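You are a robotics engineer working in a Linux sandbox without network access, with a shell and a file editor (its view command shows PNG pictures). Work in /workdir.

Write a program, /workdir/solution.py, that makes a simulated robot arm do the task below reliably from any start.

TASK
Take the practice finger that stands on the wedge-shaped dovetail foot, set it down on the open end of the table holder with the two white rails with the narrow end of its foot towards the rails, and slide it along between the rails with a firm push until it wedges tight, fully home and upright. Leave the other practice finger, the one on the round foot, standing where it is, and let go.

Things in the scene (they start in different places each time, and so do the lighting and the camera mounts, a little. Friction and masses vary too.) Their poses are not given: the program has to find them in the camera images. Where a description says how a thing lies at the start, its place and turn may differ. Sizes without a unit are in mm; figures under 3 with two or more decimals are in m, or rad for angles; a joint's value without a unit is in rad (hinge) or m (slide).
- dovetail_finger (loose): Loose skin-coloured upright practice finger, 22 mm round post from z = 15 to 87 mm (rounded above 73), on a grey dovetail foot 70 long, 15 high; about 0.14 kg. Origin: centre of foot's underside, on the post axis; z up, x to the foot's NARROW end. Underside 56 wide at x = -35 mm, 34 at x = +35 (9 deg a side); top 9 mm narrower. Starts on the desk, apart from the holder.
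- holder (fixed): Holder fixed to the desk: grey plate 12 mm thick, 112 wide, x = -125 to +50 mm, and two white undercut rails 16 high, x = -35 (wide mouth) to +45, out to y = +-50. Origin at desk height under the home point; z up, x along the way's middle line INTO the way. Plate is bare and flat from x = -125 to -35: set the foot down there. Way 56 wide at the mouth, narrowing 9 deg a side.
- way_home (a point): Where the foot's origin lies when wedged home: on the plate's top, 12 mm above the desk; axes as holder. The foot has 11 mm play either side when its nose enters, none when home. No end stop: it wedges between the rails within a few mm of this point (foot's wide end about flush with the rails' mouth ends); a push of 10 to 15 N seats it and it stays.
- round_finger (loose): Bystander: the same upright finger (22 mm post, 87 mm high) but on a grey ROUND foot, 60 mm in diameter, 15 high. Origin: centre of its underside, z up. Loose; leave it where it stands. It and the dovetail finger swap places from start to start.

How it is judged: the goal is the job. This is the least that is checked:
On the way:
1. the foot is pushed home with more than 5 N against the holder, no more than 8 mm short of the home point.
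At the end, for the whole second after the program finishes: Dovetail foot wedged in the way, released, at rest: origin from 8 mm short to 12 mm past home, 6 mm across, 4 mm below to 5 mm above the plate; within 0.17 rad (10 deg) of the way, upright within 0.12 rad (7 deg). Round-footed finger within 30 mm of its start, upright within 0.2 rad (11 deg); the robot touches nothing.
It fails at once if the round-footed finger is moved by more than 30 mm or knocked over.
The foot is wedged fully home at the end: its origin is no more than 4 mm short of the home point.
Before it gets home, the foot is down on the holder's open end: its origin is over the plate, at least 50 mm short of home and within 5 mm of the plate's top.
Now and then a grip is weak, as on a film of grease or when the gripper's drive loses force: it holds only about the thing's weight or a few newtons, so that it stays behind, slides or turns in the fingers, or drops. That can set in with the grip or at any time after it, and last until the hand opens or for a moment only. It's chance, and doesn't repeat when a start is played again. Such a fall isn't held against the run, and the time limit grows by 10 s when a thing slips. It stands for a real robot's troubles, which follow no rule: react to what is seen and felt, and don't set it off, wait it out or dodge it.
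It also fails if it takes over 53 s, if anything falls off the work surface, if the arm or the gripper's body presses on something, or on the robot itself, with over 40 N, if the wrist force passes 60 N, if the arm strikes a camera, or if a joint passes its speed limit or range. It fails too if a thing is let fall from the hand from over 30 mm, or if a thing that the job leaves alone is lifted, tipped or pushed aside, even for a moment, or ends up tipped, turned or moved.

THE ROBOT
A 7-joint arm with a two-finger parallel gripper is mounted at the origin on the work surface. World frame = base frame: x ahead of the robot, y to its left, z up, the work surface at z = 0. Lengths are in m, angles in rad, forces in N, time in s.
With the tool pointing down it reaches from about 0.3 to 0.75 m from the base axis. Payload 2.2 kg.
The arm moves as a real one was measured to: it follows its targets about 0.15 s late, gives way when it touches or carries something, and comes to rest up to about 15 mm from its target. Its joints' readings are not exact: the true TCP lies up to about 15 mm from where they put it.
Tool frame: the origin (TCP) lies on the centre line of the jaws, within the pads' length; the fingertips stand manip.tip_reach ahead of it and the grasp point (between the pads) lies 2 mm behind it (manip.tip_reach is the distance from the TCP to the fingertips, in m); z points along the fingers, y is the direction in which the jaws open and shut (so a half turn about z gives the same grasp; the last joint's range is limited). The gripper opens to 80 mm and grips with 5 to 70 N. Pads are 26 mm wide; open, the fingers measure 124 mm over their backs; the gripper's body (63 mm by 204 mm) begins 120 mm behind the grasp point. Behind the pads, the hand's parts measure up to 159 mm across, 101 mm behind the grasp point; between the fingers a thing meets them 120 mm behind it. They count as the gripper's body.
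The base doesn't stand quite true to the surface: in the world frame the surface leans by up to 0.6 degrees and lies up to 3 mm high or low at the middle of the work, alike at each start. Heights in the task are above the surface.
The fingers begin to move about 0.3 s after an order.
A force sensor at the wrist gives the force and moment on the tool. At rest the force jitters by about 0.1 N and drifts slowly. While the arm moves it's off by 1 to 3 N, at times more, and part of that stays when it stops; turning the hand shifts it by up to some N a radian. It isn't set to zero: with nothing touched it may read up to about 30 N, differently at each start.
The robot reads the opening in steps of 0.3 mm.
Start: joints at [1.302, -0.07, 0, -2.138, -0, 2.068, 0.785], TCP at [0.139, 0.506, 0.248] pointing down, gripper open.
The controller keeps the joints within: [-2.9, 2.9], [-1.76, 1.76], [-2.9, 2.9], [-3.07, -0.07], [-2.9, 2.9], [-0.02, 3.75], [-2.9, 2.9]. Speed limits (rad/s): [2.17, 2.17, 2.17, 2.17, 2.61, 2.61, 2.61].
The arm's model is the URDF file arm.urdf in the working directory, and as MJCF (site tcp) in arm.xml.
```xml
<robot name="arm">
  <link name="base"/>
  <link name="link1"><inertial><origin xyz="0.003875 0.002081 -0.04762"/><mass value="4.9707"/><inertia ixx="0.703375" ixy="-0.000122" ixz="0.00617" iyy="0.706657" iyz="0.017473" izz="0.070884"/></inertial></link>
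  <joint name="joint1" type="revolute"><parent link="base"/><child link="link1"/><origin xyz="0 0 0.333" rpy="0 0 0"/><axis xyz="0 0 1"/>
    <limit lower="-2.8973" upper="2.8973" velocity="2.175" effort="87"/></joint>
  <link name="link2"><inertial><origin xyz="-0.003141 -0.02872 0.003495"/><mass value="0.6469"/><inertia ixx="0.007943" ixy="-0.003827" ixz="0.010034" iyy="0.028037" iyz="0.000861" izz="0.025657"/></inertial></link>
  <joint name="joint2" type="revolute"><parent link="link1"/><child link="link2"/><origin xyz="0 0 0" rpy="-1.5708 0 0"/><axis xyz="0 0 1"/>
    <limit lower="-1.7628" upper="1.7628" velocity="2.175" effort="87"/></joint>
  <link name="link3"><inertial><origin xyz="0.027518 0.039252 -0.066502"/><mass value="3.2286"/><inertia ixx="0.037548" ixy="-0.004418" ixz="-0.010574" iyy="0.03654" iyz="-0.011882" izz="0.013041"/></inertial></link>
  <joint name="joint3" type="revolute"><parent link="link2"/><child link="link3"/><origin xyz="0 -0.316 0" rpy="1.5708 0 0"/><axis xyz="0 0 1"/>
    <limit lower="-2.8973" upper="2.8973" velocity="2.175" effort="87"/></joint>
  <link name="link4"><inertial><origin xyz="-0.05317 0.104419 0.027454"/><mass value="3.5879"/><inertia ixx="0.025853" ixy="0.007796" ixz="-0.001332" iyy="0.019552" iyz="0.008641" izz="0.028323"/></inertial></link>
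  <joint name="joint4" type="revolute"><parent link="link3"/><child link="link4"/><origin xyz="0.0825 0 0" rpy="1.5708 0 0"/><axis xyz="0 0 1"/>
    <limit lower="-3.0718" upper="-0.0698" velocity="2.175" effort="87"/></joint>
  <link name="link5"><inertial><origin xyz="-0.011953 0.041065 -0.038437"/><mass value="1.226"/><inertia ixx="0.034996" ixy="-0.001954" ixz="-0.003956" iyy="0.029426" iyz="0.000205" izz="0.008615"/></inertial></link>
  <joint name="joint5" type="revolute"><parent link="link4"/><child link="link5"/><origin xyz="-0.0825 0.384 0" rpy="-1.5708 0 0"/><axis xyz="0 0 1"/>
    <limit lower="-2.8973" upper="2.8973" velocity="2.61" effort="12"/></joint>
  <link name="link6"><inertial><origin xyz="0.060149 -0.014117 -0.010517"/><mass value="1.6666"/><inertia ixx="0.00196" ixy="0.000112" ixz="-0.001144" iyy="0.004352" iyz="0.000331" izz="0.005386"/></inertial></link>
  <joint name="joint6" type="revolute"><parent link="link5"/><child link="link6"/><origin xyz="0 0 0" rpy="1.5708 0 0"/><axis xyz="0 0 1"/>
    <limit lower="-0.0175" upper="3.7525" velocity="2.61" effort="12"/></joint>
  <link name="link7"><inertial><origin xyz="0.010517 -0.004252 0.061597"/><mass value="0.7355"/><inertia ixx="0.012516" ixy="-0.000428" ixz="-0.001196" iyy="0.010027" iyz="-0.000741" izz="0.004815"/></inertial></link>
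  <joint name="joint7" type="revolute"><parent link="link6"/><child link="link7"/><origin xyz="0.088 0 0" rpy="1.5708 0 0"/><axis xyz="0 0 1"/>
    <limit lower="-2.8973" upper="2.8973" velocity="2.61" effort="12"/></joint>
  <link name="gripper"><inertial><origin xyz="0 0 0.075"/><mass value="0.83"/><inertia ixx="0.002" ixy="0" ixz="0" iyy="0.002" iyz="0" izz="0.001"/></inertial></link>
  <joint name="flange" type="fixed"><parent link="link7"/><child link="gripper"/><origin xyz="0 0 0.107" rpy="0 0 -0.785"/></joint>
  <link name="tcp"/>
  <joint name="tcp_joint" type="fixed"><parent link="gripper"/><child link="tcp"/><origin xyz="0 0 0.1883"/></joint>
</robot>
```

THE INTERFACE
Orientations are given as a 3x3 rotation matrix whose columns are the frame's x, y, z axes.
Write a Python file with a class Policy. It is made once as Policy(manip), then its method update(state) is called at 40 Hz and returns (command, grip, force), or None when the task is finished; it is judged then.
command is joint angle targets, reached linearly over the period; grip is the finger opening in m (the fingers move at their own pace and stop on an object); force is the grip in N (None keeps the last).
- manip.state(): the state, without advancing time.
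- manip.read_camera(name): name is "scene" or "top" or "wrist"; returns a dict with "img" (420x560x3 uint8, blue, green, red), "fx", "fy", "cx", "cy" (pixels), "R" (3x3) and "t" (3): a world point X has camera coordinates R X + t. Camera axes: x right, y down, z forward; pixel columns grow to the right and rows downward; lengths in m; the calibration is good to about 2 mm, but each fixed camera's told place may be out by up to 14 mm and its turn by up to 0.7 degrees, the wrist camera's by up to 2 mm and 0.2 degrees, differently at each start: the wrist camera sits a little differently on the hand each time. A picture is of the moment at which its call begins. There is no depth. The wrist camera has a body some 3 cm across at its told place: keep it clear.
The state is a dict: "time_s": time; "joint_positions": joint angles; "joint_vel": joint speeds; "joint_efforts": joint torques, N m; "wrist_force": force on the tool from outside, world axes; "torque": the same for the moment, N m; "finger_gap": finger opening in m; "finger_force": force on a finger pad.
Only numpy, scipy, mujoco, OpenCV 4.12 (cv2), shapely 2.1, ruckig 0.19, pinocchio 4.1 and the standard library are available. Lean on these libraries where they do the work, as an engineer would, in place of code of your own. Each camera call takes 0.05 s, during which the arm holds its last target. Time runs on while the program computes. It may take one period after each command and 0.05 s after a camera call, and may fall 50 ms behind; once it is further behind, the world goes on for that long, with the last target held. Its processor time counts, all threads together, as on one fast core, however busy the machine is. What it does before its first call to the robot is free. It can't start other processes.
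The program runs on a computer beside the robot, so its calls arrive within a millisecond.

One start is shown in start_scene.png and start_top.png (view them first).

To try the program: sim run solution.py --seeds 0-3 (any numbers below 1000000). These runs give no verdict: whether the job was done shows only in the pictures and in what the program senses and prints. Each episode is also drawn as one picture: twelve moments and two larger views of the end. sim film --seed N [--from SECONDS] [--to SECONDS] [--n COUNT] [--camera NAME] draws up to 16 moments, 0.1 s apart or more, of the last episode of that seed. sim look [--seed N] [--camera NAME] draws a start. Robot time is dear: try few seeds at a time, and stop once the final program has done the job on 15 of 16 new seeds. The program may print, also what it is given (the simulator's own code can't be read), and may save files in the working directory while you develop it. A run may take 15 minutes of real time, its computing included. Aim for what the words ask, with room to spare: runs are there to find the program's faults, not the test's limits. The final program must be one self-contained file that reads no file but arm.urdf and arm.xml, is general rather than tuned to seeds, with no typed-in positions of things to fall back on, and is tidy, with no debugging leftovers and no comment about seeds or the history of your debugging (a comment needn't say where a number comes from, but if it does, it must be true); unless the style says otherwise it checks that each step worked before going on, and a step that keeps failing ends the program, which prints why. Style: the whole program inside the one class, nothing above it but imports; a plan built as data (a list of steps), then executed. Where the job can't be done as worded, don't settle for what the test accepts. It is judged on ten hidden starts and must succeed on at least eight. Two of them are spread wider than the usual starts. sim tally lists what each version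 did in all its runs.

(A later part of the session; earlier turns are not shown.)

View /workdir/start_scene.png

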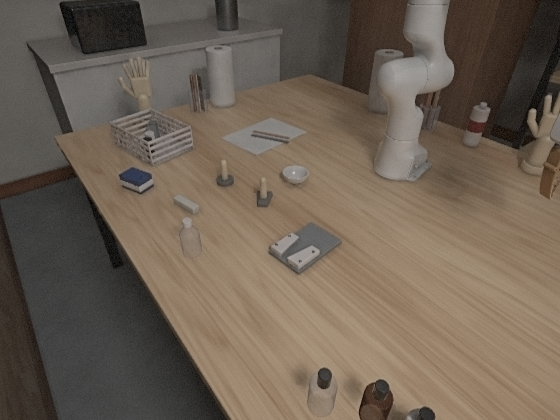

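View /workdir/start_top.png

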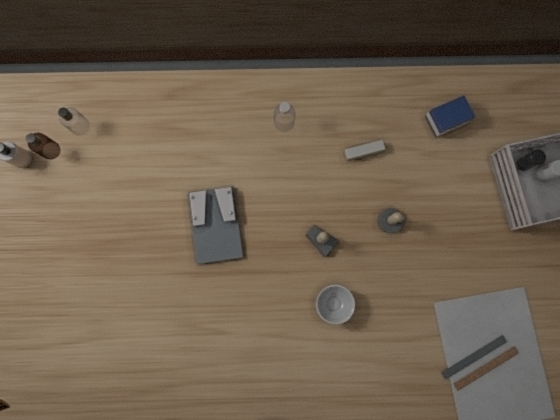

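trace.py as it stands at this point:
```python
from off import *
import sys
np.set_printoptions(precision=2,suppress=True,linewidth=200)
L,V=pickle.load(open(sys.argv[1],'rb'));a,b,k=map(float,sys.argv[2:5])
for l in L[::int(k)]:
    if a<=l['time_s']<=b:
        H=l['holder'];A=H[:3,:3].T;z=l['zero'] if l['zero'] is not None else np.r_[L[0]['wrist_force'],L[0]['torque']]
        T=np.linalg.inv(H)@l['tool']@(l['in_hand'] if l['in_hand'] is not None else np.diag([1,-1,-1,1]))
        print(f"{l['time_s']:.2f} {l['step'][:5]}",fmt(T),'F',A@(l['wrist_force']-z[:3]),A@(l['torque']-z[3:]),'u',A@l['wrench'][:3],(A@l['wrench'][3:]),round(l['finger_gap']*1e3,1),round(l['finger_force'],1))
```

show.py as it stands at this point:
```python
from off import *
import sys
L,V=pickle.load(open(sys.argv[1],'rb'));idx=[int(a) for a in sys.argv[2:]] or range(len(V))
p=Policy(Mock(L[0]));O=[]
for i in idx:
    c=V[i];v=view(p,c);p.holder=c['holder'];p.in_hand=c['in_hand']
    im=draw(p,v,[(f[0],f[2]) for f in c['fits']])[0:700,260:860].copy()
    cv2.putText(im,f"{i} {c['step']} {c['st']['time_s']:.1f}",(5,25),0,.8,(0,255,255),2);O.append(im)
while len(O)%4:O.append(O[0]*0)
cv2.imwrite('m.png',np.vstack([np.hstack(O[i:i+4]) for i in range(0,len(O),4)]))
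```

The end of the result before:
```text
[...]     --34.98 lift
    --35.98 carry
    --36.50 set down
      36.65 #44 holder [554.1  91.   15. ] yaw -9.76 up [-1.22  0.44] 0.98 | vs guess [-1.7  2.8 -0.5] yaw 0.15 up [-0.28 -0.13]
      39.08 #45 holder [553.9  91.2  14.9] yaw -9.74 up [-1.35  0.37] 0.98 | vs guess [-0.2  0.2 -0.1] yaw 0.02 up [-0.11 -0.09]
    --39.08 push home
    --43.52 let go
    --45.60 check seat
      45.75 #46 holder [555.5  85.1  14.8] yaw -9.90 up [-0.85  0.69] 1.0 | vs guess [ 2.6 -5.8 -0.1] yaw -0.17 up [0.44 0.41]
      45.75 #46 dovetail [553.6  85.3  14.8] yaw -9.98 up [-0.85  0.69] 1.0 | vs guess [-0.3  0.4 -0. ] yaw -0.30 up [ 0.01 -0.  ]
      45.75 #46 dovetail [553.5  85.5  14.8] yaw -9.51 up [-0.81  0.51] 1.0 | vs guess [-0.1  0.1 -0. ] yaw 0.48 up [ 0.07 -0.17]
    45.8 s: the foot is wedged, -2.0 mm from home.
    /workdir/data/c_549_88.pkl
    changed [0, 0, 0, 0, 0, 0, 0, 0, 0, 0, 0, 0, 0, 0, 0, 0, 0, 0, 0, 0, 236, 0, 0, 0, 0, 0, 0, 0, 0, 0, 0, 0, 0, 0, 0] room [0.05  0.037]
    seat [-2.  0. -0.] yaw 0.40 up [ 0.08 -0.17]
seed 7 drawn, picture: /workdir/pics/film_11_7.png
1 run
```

```bash
cd /workdir; sed -i "s/v=view(p,c);p.holder=c\['holder'\]/v=view(p,c);p.handled=i>3;p.holder=c['holder']/" show.py; python show.py data/c_578_234.pkl 4 5 16 17 18 34 35 37; cp m.png m1.png; python show.py data/c_549_88.pkl 25 26 27 37 38 39 45 46; python trace.py data/c_578_234.pkl 8.2 13 6 | cut -c1-170; python trace.py data/c_578_234.pkl 35.8 38 4; python trace.py data/c_578_234.pkl 44 48 5; python trace.py data/c_549_88.pkl 41 44.5 5
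```

View /workdir/m1.png

View /workdir/m.png

```text
8.20 grasp [  20.34 -295.99   29.18] yaw -73.46 up [0.16, 0.72] F [-0.    0.11  0.23] [-0.   -0.01  0.01] u [0. 0. 0.] [0. 0. 0.] 39.4 0.0
8.35 grasp [  20.33 -295.99   29.19] yaw -73.46 up [0.16, 0.72] F [-0.06  0.2   0.27] [-0.01 -0.   -0.02] u [0. 0. 0.] [0. 0. 0.] 24.2 0.0
8.50 grasp [  20.32 -296.05   29.2 ] yaw -73.47 up [0.17, 0.72] F [0.18 0.45 1.72] [ 0.02 -0.05 -0.01] u [0. 0. 0.] [0. 0. 0.] 19.1 45.0
8.70 lift [  19.62 -295.94  -13.29] yaw -73.56 up [0.24, 0.67] F [0.26 0.28 0.58] [-0.01 -0.05 -0.01] u [0. 0. 0.] [0. 0. 0.] 20.0 9.8
8.85 lift [  19.6  -295.93  -13.3 ] yaw -73.56 up [0.25, 0.67] F [0.18 0.35 0.56] [-0.02 -0.05 -0.01] u [0. 0. 0.] [0. 0. 0.] 20.0 9.8
9.00 lift [  17.72 -295.93  -12.95] yaw -73.57 up [0.57, 0.66] F [ 0.26  0.85 -0.66] [-0.   -0.03 -0.03] u [0. 0. 0.] [0. 0. 0.] 20.0 9.8
9.15 lift [  17.61 -296.01   -7.14] yaw -73.58 up [0.68, 0.67] F [-0.93  0.59 -0.8 ] [-0.01  0.07 -0.01] u [0. 0. 0.] [0. 0. 0.] 20.0 9.8
9.30 lift [  20.3  -296.21    4.56] yaw -73.59 up [0.35, 0.7] F [ 1.12  0.29 -0.02] [-0.02 -0.02 -0.01] u [0. 0. 0.] [0. 0. 0.] 20.0 9.8
9.45 lift [  20.32 -296.29   11.45] yaw -73.60 up [0.31, 0.71] F [ 0.13  0.38 -0.31] [-0.   -0.07  0.  ] u [0. 0. 0.] [0. 0. 0.] 19.7 9.8
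9.60 lift [  20.07 -296.29   11.6 ] yaw -73.60 up [0.35, 0.71] F [0.67 0.03 0.55] [-0.02 -0.17  0.01] u [0. 0. 0.] [0. 0. 0.] 19.7 9.8
9.75 lift [  20.07 -296.31   11.61] yaw -73.60 up [0.35, 0.71] F [ 0.48 -0.06  0.59] [-0.01 -0.22 -0.01] u [0. 0. 0.] [0. 0. 0.] 19.7 9.8
9.95 lift [  19.94 -296.29   11.53] yaw -73.60 up [0.36, 0.71] F [0.65 0.   0.84] [-0.02 -0.26 -0.02] u [0. 0. 0.] [0. 0. 0.] 19.7 9.8
10.10 lift [  19.66 -296.28   11.33] yaw -73.60 up [0.39, 0.71] F [0.7  0.49 1.31] [ 0.02 -0.25 -0.01] u [0. 0. 0.] [0. 0. 0.] 19.7 9.8
10.25 lift [  19.13 -296.26   10.74] yaw -73.61 up [0.42, 0.71] F [-0.42  0.09  1.57] [ 0.06  0.12 -0.02] u [0. 0. 0.] [0. 0. 0.] 20.0 9.8
10.40 lift [  18.87 -296.13    7.51] yaw -73.67 up [0.11, 0.71] F [-0.82  0.   -0.34] [0.04 0.04 0.01] u [0. 0. 0.] [0. 0. 0.] 20.0 9.8
10.55 lift [  18.51 -296.07    4.51] yaw -73.70 up [0.02, 0.7] F [ 0.09  0.51 -0.06] [ 0.06  0.04 -0.  ] u [0. 0. 0.] [0. 0. 0.] 20.0 9.8
10.70 lift [  18.42 -296.01    0.85] yaw -73.70 up [0.01, 0.69] F [ 0.34 -0.62 -0.15] [ 0.07  0.07 -0.02] u [0. 0. 0.] [0. 0. 0.] 20.0 9.8
10.85 lift [  18.4  -295.98   -3.12] yaw -73.71 up [0.02, 0.69] F [ 0.1  -0.17  0.16] [0.06 0.03 0.02] u [0. 0. 0.] [0. 0. 0.] 20.0 9.8
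11.00 lift [  18.41 -295.94   -6.88] yaw -73.71 up [0.03, 0.68] F [-0.17  0.09  0.44] [0.03 0.05 0.02] u [0. 0. 0.] [0. 0. 0.] 20.0 9.8
11.15 lift [  18.4  -295.87  -10.52] yaw -73.72 up [0.02, 0.67] F [0.61 0.36 0.03] [0.06 0.05 0.01] u [0. 0. 0.] [0. 0. 0.] 20.0 9.8
11.30 lift [  17.95 -295.83  -11.53] yaw -73.72 up [0.07, 0.67] F [-0.2  -0.12 -0.38] [0.01 0.08 0.01] u [0. 0. 0.] [0. 0. 0.] 20.0 9.8
11.45 lift [  17.96 -295.86  -11.52] yaw -73.72 up [0.07, 0.67] F [-0.21 -0.18 -0.46] [ 0.01  0.11 -0.01] u [0. 0. 0.] [0. 0. 0.] 20.0 9.8
11.60 lift [  17.96 -295.84  -11.52] yaw -73.72 up [0.07, 0.67] F [-0.31  0.01 -0.44] [ 0.01  0.11 -0.01] u [0. 0. 0.] [0. 0. 0.] 20.0 9.8
11.75 lift [  17.52 -295.85  -11.8 ] yaw -73.72 up [0.11, 0.67] F [-0.47 -0.1  -0.72] [-0.01  0.25 -0.01] u [0. 0. 0.] [0. 0. 0.] 30.9 0.0
11.90 lift [  17.18 -295.8   -12.02] yaw -73.71 up [0.14, 0.67] F [-0.93 -0.04 -0.99] [ 0.    0.26 -0.  ] u [0. 0. 0.] [0. 0. 0.] 45.8 0.0
12.05 lift [  17.78 -295.93   30.45] yaw -73.62 up [0.07, 0.73] F [-0.81  0.   -0.91] [-0.    0.25 -0.  ] u [0. 0. 0.] [0. 0. 0.] 60.6 0.0
12.20 lift [  17.04 -295.93   30.4 ] yaw -73.62 up [0.22, 0.72] F [-0.79 -0.02 -1.08] [-0.01  0.27  0.02] u [0. 0. 0.] [0. 0. 0.] 64.8 0.0
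12.35 lift [  17.04 -295.81   37.41] yaw -73.72 up [0.49, 0.66] F [ 0.04 -1.28 -1.52] [-0.01  0.29  0.01] u [0. 0. 0.] [0. 0. 0.] 64.8 0.0
12.50 lift [  21.43 -295.76   62.35] yaw -73.92 up [0.32, 0.57] F [ 0.27  0.14 -1.77] [-0.01  0.18  0.01] u [0. 0. 0.] [0. 0. 0.] 65.1 0.0
12.65 lift [  21.33 -295.32   94.39] yaw -73.93 up [0.27, 0.59] F [-0.62 -0.73  0.94] [-0.05  0.21  0.02] u [0. 0. 0.] [0. 0. 0.] 65.1 0.0
12.80 lift [  18.11 -294.01  116.49] yaw -73.83 up [0.37, 0.61] F [-2.97  0.2  -0.04] [0.01 0.28 0.01] u [0. 0. 0.] [0. 0. 0.] 65.1 0.0
12.95 lift [  18.83 -293.98  127.09] yaw -73.83 up [0.34, 0.62] F [-0.83 -0.15 -0.62] [-0.01  0.27  0.01] u [0. 0. 0.] [0. 0. 0.] 65.1 0.0
35.88 push  [-37.6    1.62   1.72] yaw -0.77 up [0.08, 0.17] F [-1.51  0.14  2.83] [ 0.05  0.24 -0.01] u [-0.    0.07 -3.44] [-0.   -0.   -0.01] 17.9 45.0
35.98 push  [-33.67   1.5    1.62] yaw -0.77 up [0.09, 0.18] F [-0.77 -0.09  2.02] [ 0.04  0.25 -0.01] u [-0.    0.02 -3.55] [-0.   -0.   -0.01] 17.9 45.0
36.08 push  [-29.74   1.44   1.54] yaw -0.77 up [0.09, 0.19] F [-1.83  0.11  3.25] [ 0.05  0.25 -0.01] u [-0.  -0.  -3.6] [-0.   -0.   -0.02] 17.9 45.0
36.17 push  [-25.81   1.32   1.44] yaw -0.77 up [0.1, 0.21] F [-0.81 -0.07  3.11] [ 0.05  0.24 -0.01] u [-0.    0.02 -3.54] [-0.   -0.   -0.02] 17.9 45.0
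36.27 push  [-22.13   1.07   1.35] yaw -0.76 up [0.14, 0.24] F [-1.41 -0.78  3.58] [-0.1   0.37  0.01] u [-0.   -0.1  -3.35] [-0.   -0.   -0.01] 17.9 45.0
36.38 push  [-19.14   0.44   1.33] yaw -0.74 up [0.23, 0.29] F [-1.48 -0.6   2.62] [-0.21  0.31  0.02] u [-0.   -0.31 -3.46] [-0. -0. -0.] 17.9 45.0
36.48 push  [-16.22   0.07   1.11] yaw -0.74 up [0.24, 0.31] F [-0.86 -0.29  1.04] [-0.04  0.1  -0.03] u [-0.   -0.46 -3.78] [-0.   -0.   -0.01] 21.8 0.1
36.58 push  [-12.85   0.27   0.34] yaw -0.76 up [0.14, 0.26] F [-0.64 -0.02  1.42] [ 0.   -0.02 -0.01] u [-0.   -0.51 -4.21] [-0.   -0.   -0.01] 22.7 0.1
36.67 push  [-10.63   0.23  -0.78] yaw -0.79 up [0.17, 0.28] F [-0.32 -0.85  1.31] [-0.03  0.02  0.01] u [-0.   -0.6  -4.63] [-0.   -0.   -0.01] 22.7 0.1
36.77 push  [-8.96  0.14 -1.61] yaw -0.82 up [0.22, 0.31] F [-0.38 -0.47  1.38] [-0.06  0.06 -0.  ] u [-0.   -0.69 -5.06] [-0.   -0.   -0.01] 22.7 0.1
36.88 push  [-7.65  0.03 -2.09] yaw -0.85 up [0.27, 0.34] F [-0.42 -0.2   0.83] [-0.05  0.06 -0.01] u [-0.   -0.79 -5.54] [-0.   -0.   -0.01] 22.7 0.1
36.98 push  [-6.58 -0.03 -2.44] yaw -0.89 up [0.3, 0.36] F [-0.81 -0.45  1.44] [-0.07  0.06 -0.01] u [-0.   -0.83 -5.97] [-0.   -0.   -0.02] 22.7 0.1
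37.08 push  [-5.67 -0.12 -2.86] yaw -0.93 up [0.33, 0.38] F [-0.98 -0.86  1.97] [-0.08  0.07  0.01] u [ 0.38 -0.98 -6.28] [-0.   -0.   -0.02] 22.7 0.2
37.17 push  [-4.86 -0.14 -3.31] yaw -0.97 up [0.35, 0.39] F [-0.93 -0.45  1.43] [-0.11  0.13 -0.  ] u [ 0.55 -0.74 -4.63] [-0.    0.   -0.01] 22.7 0.2
37.27 push  [-4.41 -0.05 -3.34] yaw -0.98 up [0.33, 0.38] F [-0.85 -0.39  1.07] [-0.06  0.08  0.01] u [ 0.27 -0.37 -2.31] [-0.    0.   -0.01] 22.7 0.3
37.38 push  [-3.95  0.15 -2.98] yaw -0.98 up [0.28, 0.35] F [-0.72 -1.04 -0.03] [-0.17  0.18  0.01] u [0. 0. 0.] [0. 0. 0.] 22.7 0.4
37.48 push  [-2.77  0.73 -2.07] yaw -0.98 up [0.16, 0.3] F [-1.26 -1.79  0.97] [-0.27  0.2   0.01] u [0. 0. 0.] [0. 0. 0.] 22.7 0.5
37.58 push  [-1.59  1.31 -1.12] yaw -0.98 up [0.04, 0.24] F [-0.63 -0.85  0.71] [-0.27  0.16 -0.  ] u [0. 0. 0.] [0. 0. 0.] 22.7 0.5
37.67 push  [-1.33  1.44 -0.92] yaw -0.98 up [0.02, 0.22] F [-1.2  -1.14  0.76] [-0.27  0.22  0.  ] u [0. 0. 0.] [0. 0. 0.] 22.7 0.5
37.77 push  [-1.14  1.54 -0.76] yaw -0.98 up [-0.0, 0.22] F [-0.33 -0.17  0.9 ] [ 0.03  0.01 -0.02] u [0. 0. 0.] [0. 0. 0.] 27.0 0.0
37.88 push  [-0.35  2.05 -0.11] yaw -0.97 up [-0.08, 0.17] F [ 0.02 -0.15  1.1 ] [ 0.02 -0.02 -0.01] u [0. 0. 0.] [0. 0. 0.] 36.1 0.0
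37.98 push  [-0.02  2.33  0.2 ] yaw -0.96 up [-0.12, 0.15] F [-0.24 -0.13  1.35] [0.02 0.01 0.02] u [0. 0. 0.] [0. 0. 0.] 46.1 0.0
44.02 grasp [-19.99   5.38  42.15] yaw -3.40 up [-0.03, 0.01] F [ 0.09 -0.13  0.22] [-0.05  0.   -0.01] u [0. 0. 0.] [0. 0. 0.] 17.9 45.0
44.14 push  [-19.84   4.91   0.01] yaw -3.25 up [0.03, 0.04] F [ 0.3  -0.24  0.11] [-0.01  0.01  0.01] u [-0.   -0.02 -0.18] [ 0. -0.  0.] 17.9 45.0
44.32 push  [-19.85   4.9   -0.02] yaw -3.25 up [0.03, 0.05] F [ 0.17 -0.17  0.29] [-0.02  0.01 -0.01] u [-0.   -0.05 -1.07] [ 0. -0.  0.] 17.9 45.0
44.44 push  [-19.57   4.46  -0.01] yaw -3.30 up [0.31, 0.2] F [-0.66  0.81  2.26] [0.14 0.16 0.02] u [-0.    0.08 -1.52] [ 0.   -0.    0.01] 17.9 45.0
44.57 push  [-16.95   3.67  -0.03] yaw -3.32 up [0.51, 0.32] F [-1.32  0.3   2.02] [ 0.04  0.18 -0.  ] u [-0.    0.21 -1.81] [ 0.   -0.    0.01] 17.9 45.0
44.69 push  [-13.59   3.17  -0.09] yaw -3.32 up [0.56, 0.35] F [-1.07 -0.79  2.01] [ 0.04  0.17 -0.01] u [-0.    0.2  -2.01] [ 0.   -0.    0.01] 17.9 45.0
44.82 push  [-11.2    3.17  -0.15] yaw -3.34 up [0.59, 0.37] F [-0.34 -0.34  2.67] [ 0.    0.2  -0.01] u [-0.    0.13 -2.17] [ 0. -0.  0.] 17.9 45.0
44.94 push  [-9.63  3.14 -0.14] yaw -3.36 up [0.66, 0.41] F [-1.46 -0.78  2.86] [-0.08  0.27  0.02] u [-0.   -0.03 -2.21] [ 0.   -0.    0.01] 17.9 45.0
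45.07 push  [-8.38  2.83 -0.15] yaw -3.39 up [0.71, 0.44] F [-1.18 -0.57  2.85] [-0.09  0.28  0.03] u [-0.   -0.22 -2.23] [ 0.   -0.    0.02] 17.9 45.0
45.19 push  [-7.18  2.59 -0.16] yaw -3.42 up [0.75, 0.46] F [-1.53 -0.67  3.46] [-0.14  0.3   0.02] u [ 0.75 -0.4  -2.15] [ 0.   -0.    0.03] 17.9 45.0
45.32 push  [-5.82  2.44 -0.1 ] yaw -3.46 up [0.72, 0.45] F [-1.71 -1.3   2.58] [-0.25  0.36  0.05] u [ 2.62 -0.73 -2.17] [ 0.   -0.    0.04] 17.9 45.0
45.44 push  [-3.75  1.97 -0.18] yaw -3.51 up [0.67, 0.42] F [-5.5   0.47  4.23] [0.3  1.64 0.  ] u [ 4.5  -0.94 -2.29] [ 0.   -0.    0.06] 17.9 45.0
45.57 push  [-3.67  2.   -0.11] yaw -3.51 up [0.68, 0.43] F [-6.46 -0.75  3.11] [-0.16  1.76  0.  ] u [ 6.37 -1.09 -2.2 ] [ 0.   -0.    0.07] 17.9 45.0
45.69 push  [-3.51  2.02 -0.05] yaw -3.52 up [0.67, 0.43] F [-8.55 -0.75  3.13] [-0.2   2.39  0.04] u [ 8.25 -1.37 -2.15] [ 0.   -0.    0.09] 17.9 45.0
45.82 push  [-3.45  1.93 -0.04] yaw -3.52 up [0.67, 0.43] F [-9.01 -0.19  2.95] [0.04 2.48 0.03] u [10.12 -1.53 -2.12] [ 0.   -0.    0.11] 17.9 45.0
45.94 push  [-3.33  1.92  0.04] yaw -3.53 up [0.66, 0.43] F [-9.99  0.18  1.82] [0.2  2.8  0.01] u [11.78 -1.5  -2.36] [ 0.   -0.    0.12] 17.9 45.0
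46.07 push  [-3.22  1.92  0.11] yaw -3.53 up [0.65, 0.43] F [-10.88   0.64   0.86] [0.29 3.02 0.02] u [13.1  -1.34 -2.91] [ 0.   -0.    0.13] 17.9 45.0
46.19 push  [-3.15  1.93  0.13] yaw -3.53 up [0.64, 0.42] F [-11.71   0.63   0.8 ] [0.29 3.3  0.02] u [14.11 -1.14 -3.64] [ 0.   -0.    0.14] 17.9 45.0
46.32 push  [-3.08  1.93  0.14] yaw -3.54 up [0.63, 0.42] F [-12.66   0.36   1.05] [0.22 3.57 0.02] u [14.75 -1.01 -4.31] [ 0.   -0.    0.14] 17.9 45.0
46.44 push  [-3.02  1.94  0.15] yaw -3.54 up [0.62, 0.42] F [-13.33   0.33   1.8 ] [0.17 3.76 0.03] u [15.1  -0.91 -4.77] [ 0.   -0.    0.16] 17.9 45.0
46.57 push  [-3.    1.94  0.14] yaw -3.54 up [0.62, 0.41] F [-13.65  -0.02   2.23] [0.12 3.85 0.03] u [15.28 -0.86 -5.07] [ 0.   -0.    0.17] 17.9 45.0
46.69 push  [-3.03  1.95  0.11] yaw -3.54 up [0.62, 0.41] F [-13.83   0.19   2.42] [0.09 3.86 0.03] u [15.39 -0.82 -5.27] [ 0.   -0.    0.18] 17.9 45.0
46.82 let g [-3.    1.95  0.13] yaw -3.54 up [0.62, 0.41] F [-13.79  -0.17   2.74] [0.08 3.9  0.02] u [14.03 -0.74 -4.88] [ 0.   -0.    0.18] 17.9 45.0
46.94 let g [-3.    1.94  0.11] yaw -3.53 up [0.62, 0.41] F [-13.91  -0.06   2.96] [0.07 3.93 0.03] u [ 7.01 -0.37 -2.44] [ 0.   -0.    0.09] 17.9 45.0
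47.07 let g [-3.36  2.02 -0.1 ] yaw -3.52 up [0.65, 0.42] F [-10.65  -1.15   5.44] [-0.3   3.02 -0.  ] u [0. 0. 0.] [0. 0. 0.] 17.9 45.0
47.19 let g [-3.77  2.   -0.17] yaw -3.51 up [0.71, 0.44] F [-4.99 -1.56  3.95] [-0.29  1.33  0.01] u [0. 0. 0.] [0. 0. 0.] 17.9 45.0
47.32 let g [-3.79  2.02 -0.18] yaw -3.51 up [0.71, 0.44] F [-5.   -1.5   3.98] [-0.26  1.35  0.02] u [0. 0. 0.] [0. 0. 0.] 17.9 45.0
47.44 let g [-3.8   2.03 -0.18] yaw -3.51 up [0.71, 0.44] F [-2.59 -0.35  1.43] [-0.08  0.72  0.02] u [0. 0. 0.] [0. 0. 0.] 20.3 6.7
47.57 let g [-3.74  2.05 -0.13] yaw -3.51 up [0.71, 0.44] F [-0.1  -0.03 -0.2 ] [ 0.   -0.04 -0.01] u [0. 0. 0.] [0. 0. 0.] 31.2 0.0
47.69 let g [-3.74  2.04 -0.15] yaw -3.51 up [0.71, 0.44] F [ 0.11 -0.07 -0.38] [-0.01 -0.03 -0.01] u [0. 0. 0.] [0. 0. 0.] 43.6 0.0
47.82 let g [-3.37  2.83 42.02] yaw -3.65 up [0.64, 0.4] F [ 0.17 -0.12 -0.24] [ 0.04 -0.03 -0.03] u [0. 0. 0.] [0. 0. 0.] 56.1 0.0
47.94 let g [-2.72  3.11 42.55] yaw -3.65 up [0.57, 0.37] F [-0.02 -0.02 -0.73] [-0.02 -0.01 -0.02] u [0. 0. 0.] [0. 0. 0.] 64.2 0.0
41.08 push  [-22.8   -4.35  -0.01] yaw 0.82 up [1.02, 0.65] F [-0.38 -0.09  2.58] [0.01 0.04 0.01] u [-0.   -2.28 -3.95] [ 0.   -0.    0.06] 17.9 45.0
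41.20 push  [-18.84  -4.46  -0.07] yaw 0.83 up [1.04, 0.66] F [-0.22 -0.31  3.22] [0.01 0.04 0.02] u [-0.   -2.44 -3.89] [ 0.   -0.    0.07] 17.9 45.0
41.33 push  [-15.62  -4.53  -0.09] yaw 0.82 up [1.06, 0.68] F [-0.9   0.11  3.3 ] [ 0.25  0.13 -0.03] u [-0.   -2.52 -3.71] [ 0.   -0.    0.07] 17.9 45.0
41.45 push  [-13.15  -4.19  -0.15] yaw 0.81 up [1.08, 0.69] F [-0.64  0.01  2.24] [ 0.14  0.08 -0.01] u [-0.   -2.54 -3.81] [ 0.   -0.    0.06] 17.9 45.0
41.58 push  [-10.98  -3.91  -0.19] yaw 0.76 up [1.08, 0.69] F [-1.16 -0.08  2.5 ] [ 0.17  0.11 -0.03] u [-0.   -2.49 -3.97] [ 0.   -0.    0.05] 17.9 45.0
41.70 push  [-9.13 -3.65 -0.22] yaw 0.73 up [1.07, 0.69] F [-0.41  0.17  2.51] [ 0.15  0.1  -0.02] u [-0.   -2.44 -4.07] [ 0.   -0.    0.05] 17.9 45.0
41.83 push  [-7.53 -3.47 -0.29] yaw 0.69 up [1.05, 0.68] F [-0.48 -0.09  2.56] [ 0.11  0.09 -0.  ] u [-0.   -2.45 -4.23] [ 0.   -0.    0.04] 17.9 45.0
41.95 push  [-6.09 -3.27 -0.33] yaw 0.66 up [1.0, 0.67] F [-0.78 -0.07  2.33] [0.09 0.07 0.01] u [ 1.87 -2.48 -4.4 ] [ 0.   -0.    0.04] 17.9 45.0
42.08 push  [-4.06 -3.16 -0.28] yaw 0.60 up [0.91, 0.64] F [-1.42 -0.35  2.02] [ 0.07  0.32 -0.06] u [ 3.75 -2.53 -4.72] [ 0.   -0.    0.02] 17.9 45.0
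42.20 push  [-1.71 -3.25 -0.3 ] yaw 0.51 up [0.81, 0.6] F [-2.16 -0.51  1.89] [ 0.04  0.61 -0.13] u [ 5.62 -2.63 -5.03] [-0.    0.   -0.03] 17.9 45.0
42.33 push  [-0.9  -3.3  -0.35] yaw 0.48 up [0.78, 0.59] F [-6.14 -0.6   3.82] [-0.02  1.72 -0.13] u [ 7.5  -2.8  -4.77] [-0.   0.  -0.1] 17.9 45.0
42.45 push  [-0.81 -3.37 -0.31] yaw 0.47 up [0.77, 0.59] F [-6.93  0.17  3.07] [ 0.27  1.89 -0.14] u [ 9.38 -2.92 -4.65] [-0.    0.   -0.16] 17.9 45.0
42.58 push  [-0.67 -3.39 -0.24] yaw 0.47 up [0.76, 0.59] F [-7.97  0.65  1.69] [ 0.4   2.18 -0.14] u [11.25 -2.81 -4.86] [-0.    0.   -0.23] 17.9 45.0
42.70 push  [-0.55 -3.41 -0.18] yaw 0.46 up [0.75, 0.59] F [-8.66  0.8   0.56] [ 0.45  2.45 -0.14] u [13.12 -2.58 -5.49] [-0.   0.  -0.3] 17.9 45.0
42.83 push  [-0.35 -3.42 -0.11] yaw 0.45 up [0.73, 0.58] F [-10.67   0.6    0.82] [ 0.41  3.   -0.17] u [14.68 -2.33 -6.26] [-0.    0.   -0.37] 17.9 45.0
42.95 push  [-0.22 -3.39 -0.07] yaw 0.45 up [0.7, 0.57] F [-12.19   0.43   0.91] [ 0.37  3.42 -0.14] u [15.53 -2.19 -6.94] [-0.    0.   -0.45] 17.9 45.0
43.08 push  [-0.16 -3.39 -0.07] yaw 0.42 up [0.7, 0.57] F [-12.73   0.46   1.18] [ 0.32  3.58 -0.11] u [16.06 -2.05 -7.56] [-0.    0.   -0.51] 17.9 45.0
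43.20 push  [-0.13 -3.39 -0.08] yaw 0.33 up [0.69, 0.57] F [-13.29   0.42   1.63] [ 0.3   3.77 -0.12] u [16.43 -1.93 -8.04] [-0.    0.   -0.56] 17.9 45.0
43.33 push  [-0.09 -3.37 -0.07] yaw 0.23 up [0.68, 0.57] F [-13.62   0.24   1.94] [ 0.25  3.89 -0.09] u [16.63 -1.82 -8.4 ] [-0.    0.   -0.61] 17.9 45.0
43.45 push  [-0.09 -3.38 -0.09] yaw 0.14 up [0.68, 0.57] F [-13.77   0.07   2.36] [ 0.25  3.94 -0.08] u [16.66 -1.78 -8.66] [-0.    0.   -0.65] 17.9 45.0
43.58 let g [-0.08 -3.4  -0.1 ] yaw 0.06 up [0.68, 0.57] F [-13.92   0.14   2.57] [ 0.28  3.97 -0.06] u [13.64 -1.45 -7.15] [-0.    0.   -0.55] 17.9 45.0
43.70 let g [-0.17 -3.4  -0.17] yaw 0.03 up [0.69, 0.57] F [-13.27   0.51   3.31] [ 0.32  3.74 -0.07] u [ 6.06 -0.64 -3.18] [-0.    0.   -0.24] 17.9 45.0
43.83 let g [-0.58 -3.31 -0.34] yaw 0.05 up [0.73, 0.58] F [-8.94 -1.51  5.53] [-0.33  2.48 -0.08] u [0. 0. 0.] [0. 0. 0.] 17.9 45.0
43.95 let g [-0.98 -3.19 -0.41] yaw 0.07 up [0.79, 0.59] F [-4.19 -2.11  3.84] [-0.54  1.1  -0.05] u [0. 0. 0.] [0. 0. 0.] 17.9 45.0
44.08 let g [-0.98 -3.2  -0.42] yaw 0.07 up [0.79, 0.59] F [-4.07 -2.2   3.82] [-0.57  1.08 -0.05] u [0. 0. 0.] [0. 0. 0.] 17.9 45.0
44.20 let g [-1.03 -3.14 -0.43] yaw 0.08 up [0.79, 0.59] F [-0.97 -0.72 -0.05] [-0.12  0.13  0.01] u [0. 0. 0.] [0. 0. 0.] 22.1 0.1
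44.33 let g [-0.42 -2.28  0.09] yaw 0.13 up [0.72, 0.55] F [-0.09 -0.23  1.03] [ 0.02 -0.04  0.01] u [0. 0. 0.] [0. 0. 0.] 33.6 0.0
44.45 let g [-0.26 -2.    0.26] yaw 0.15 up [0.7, 0.54] F [ 0.09 -0.42  1.05] [ 0.01 -0.05 -0.  ] u [0. 0. 0.] [0. 0. 0.] 46.1 0.0
```

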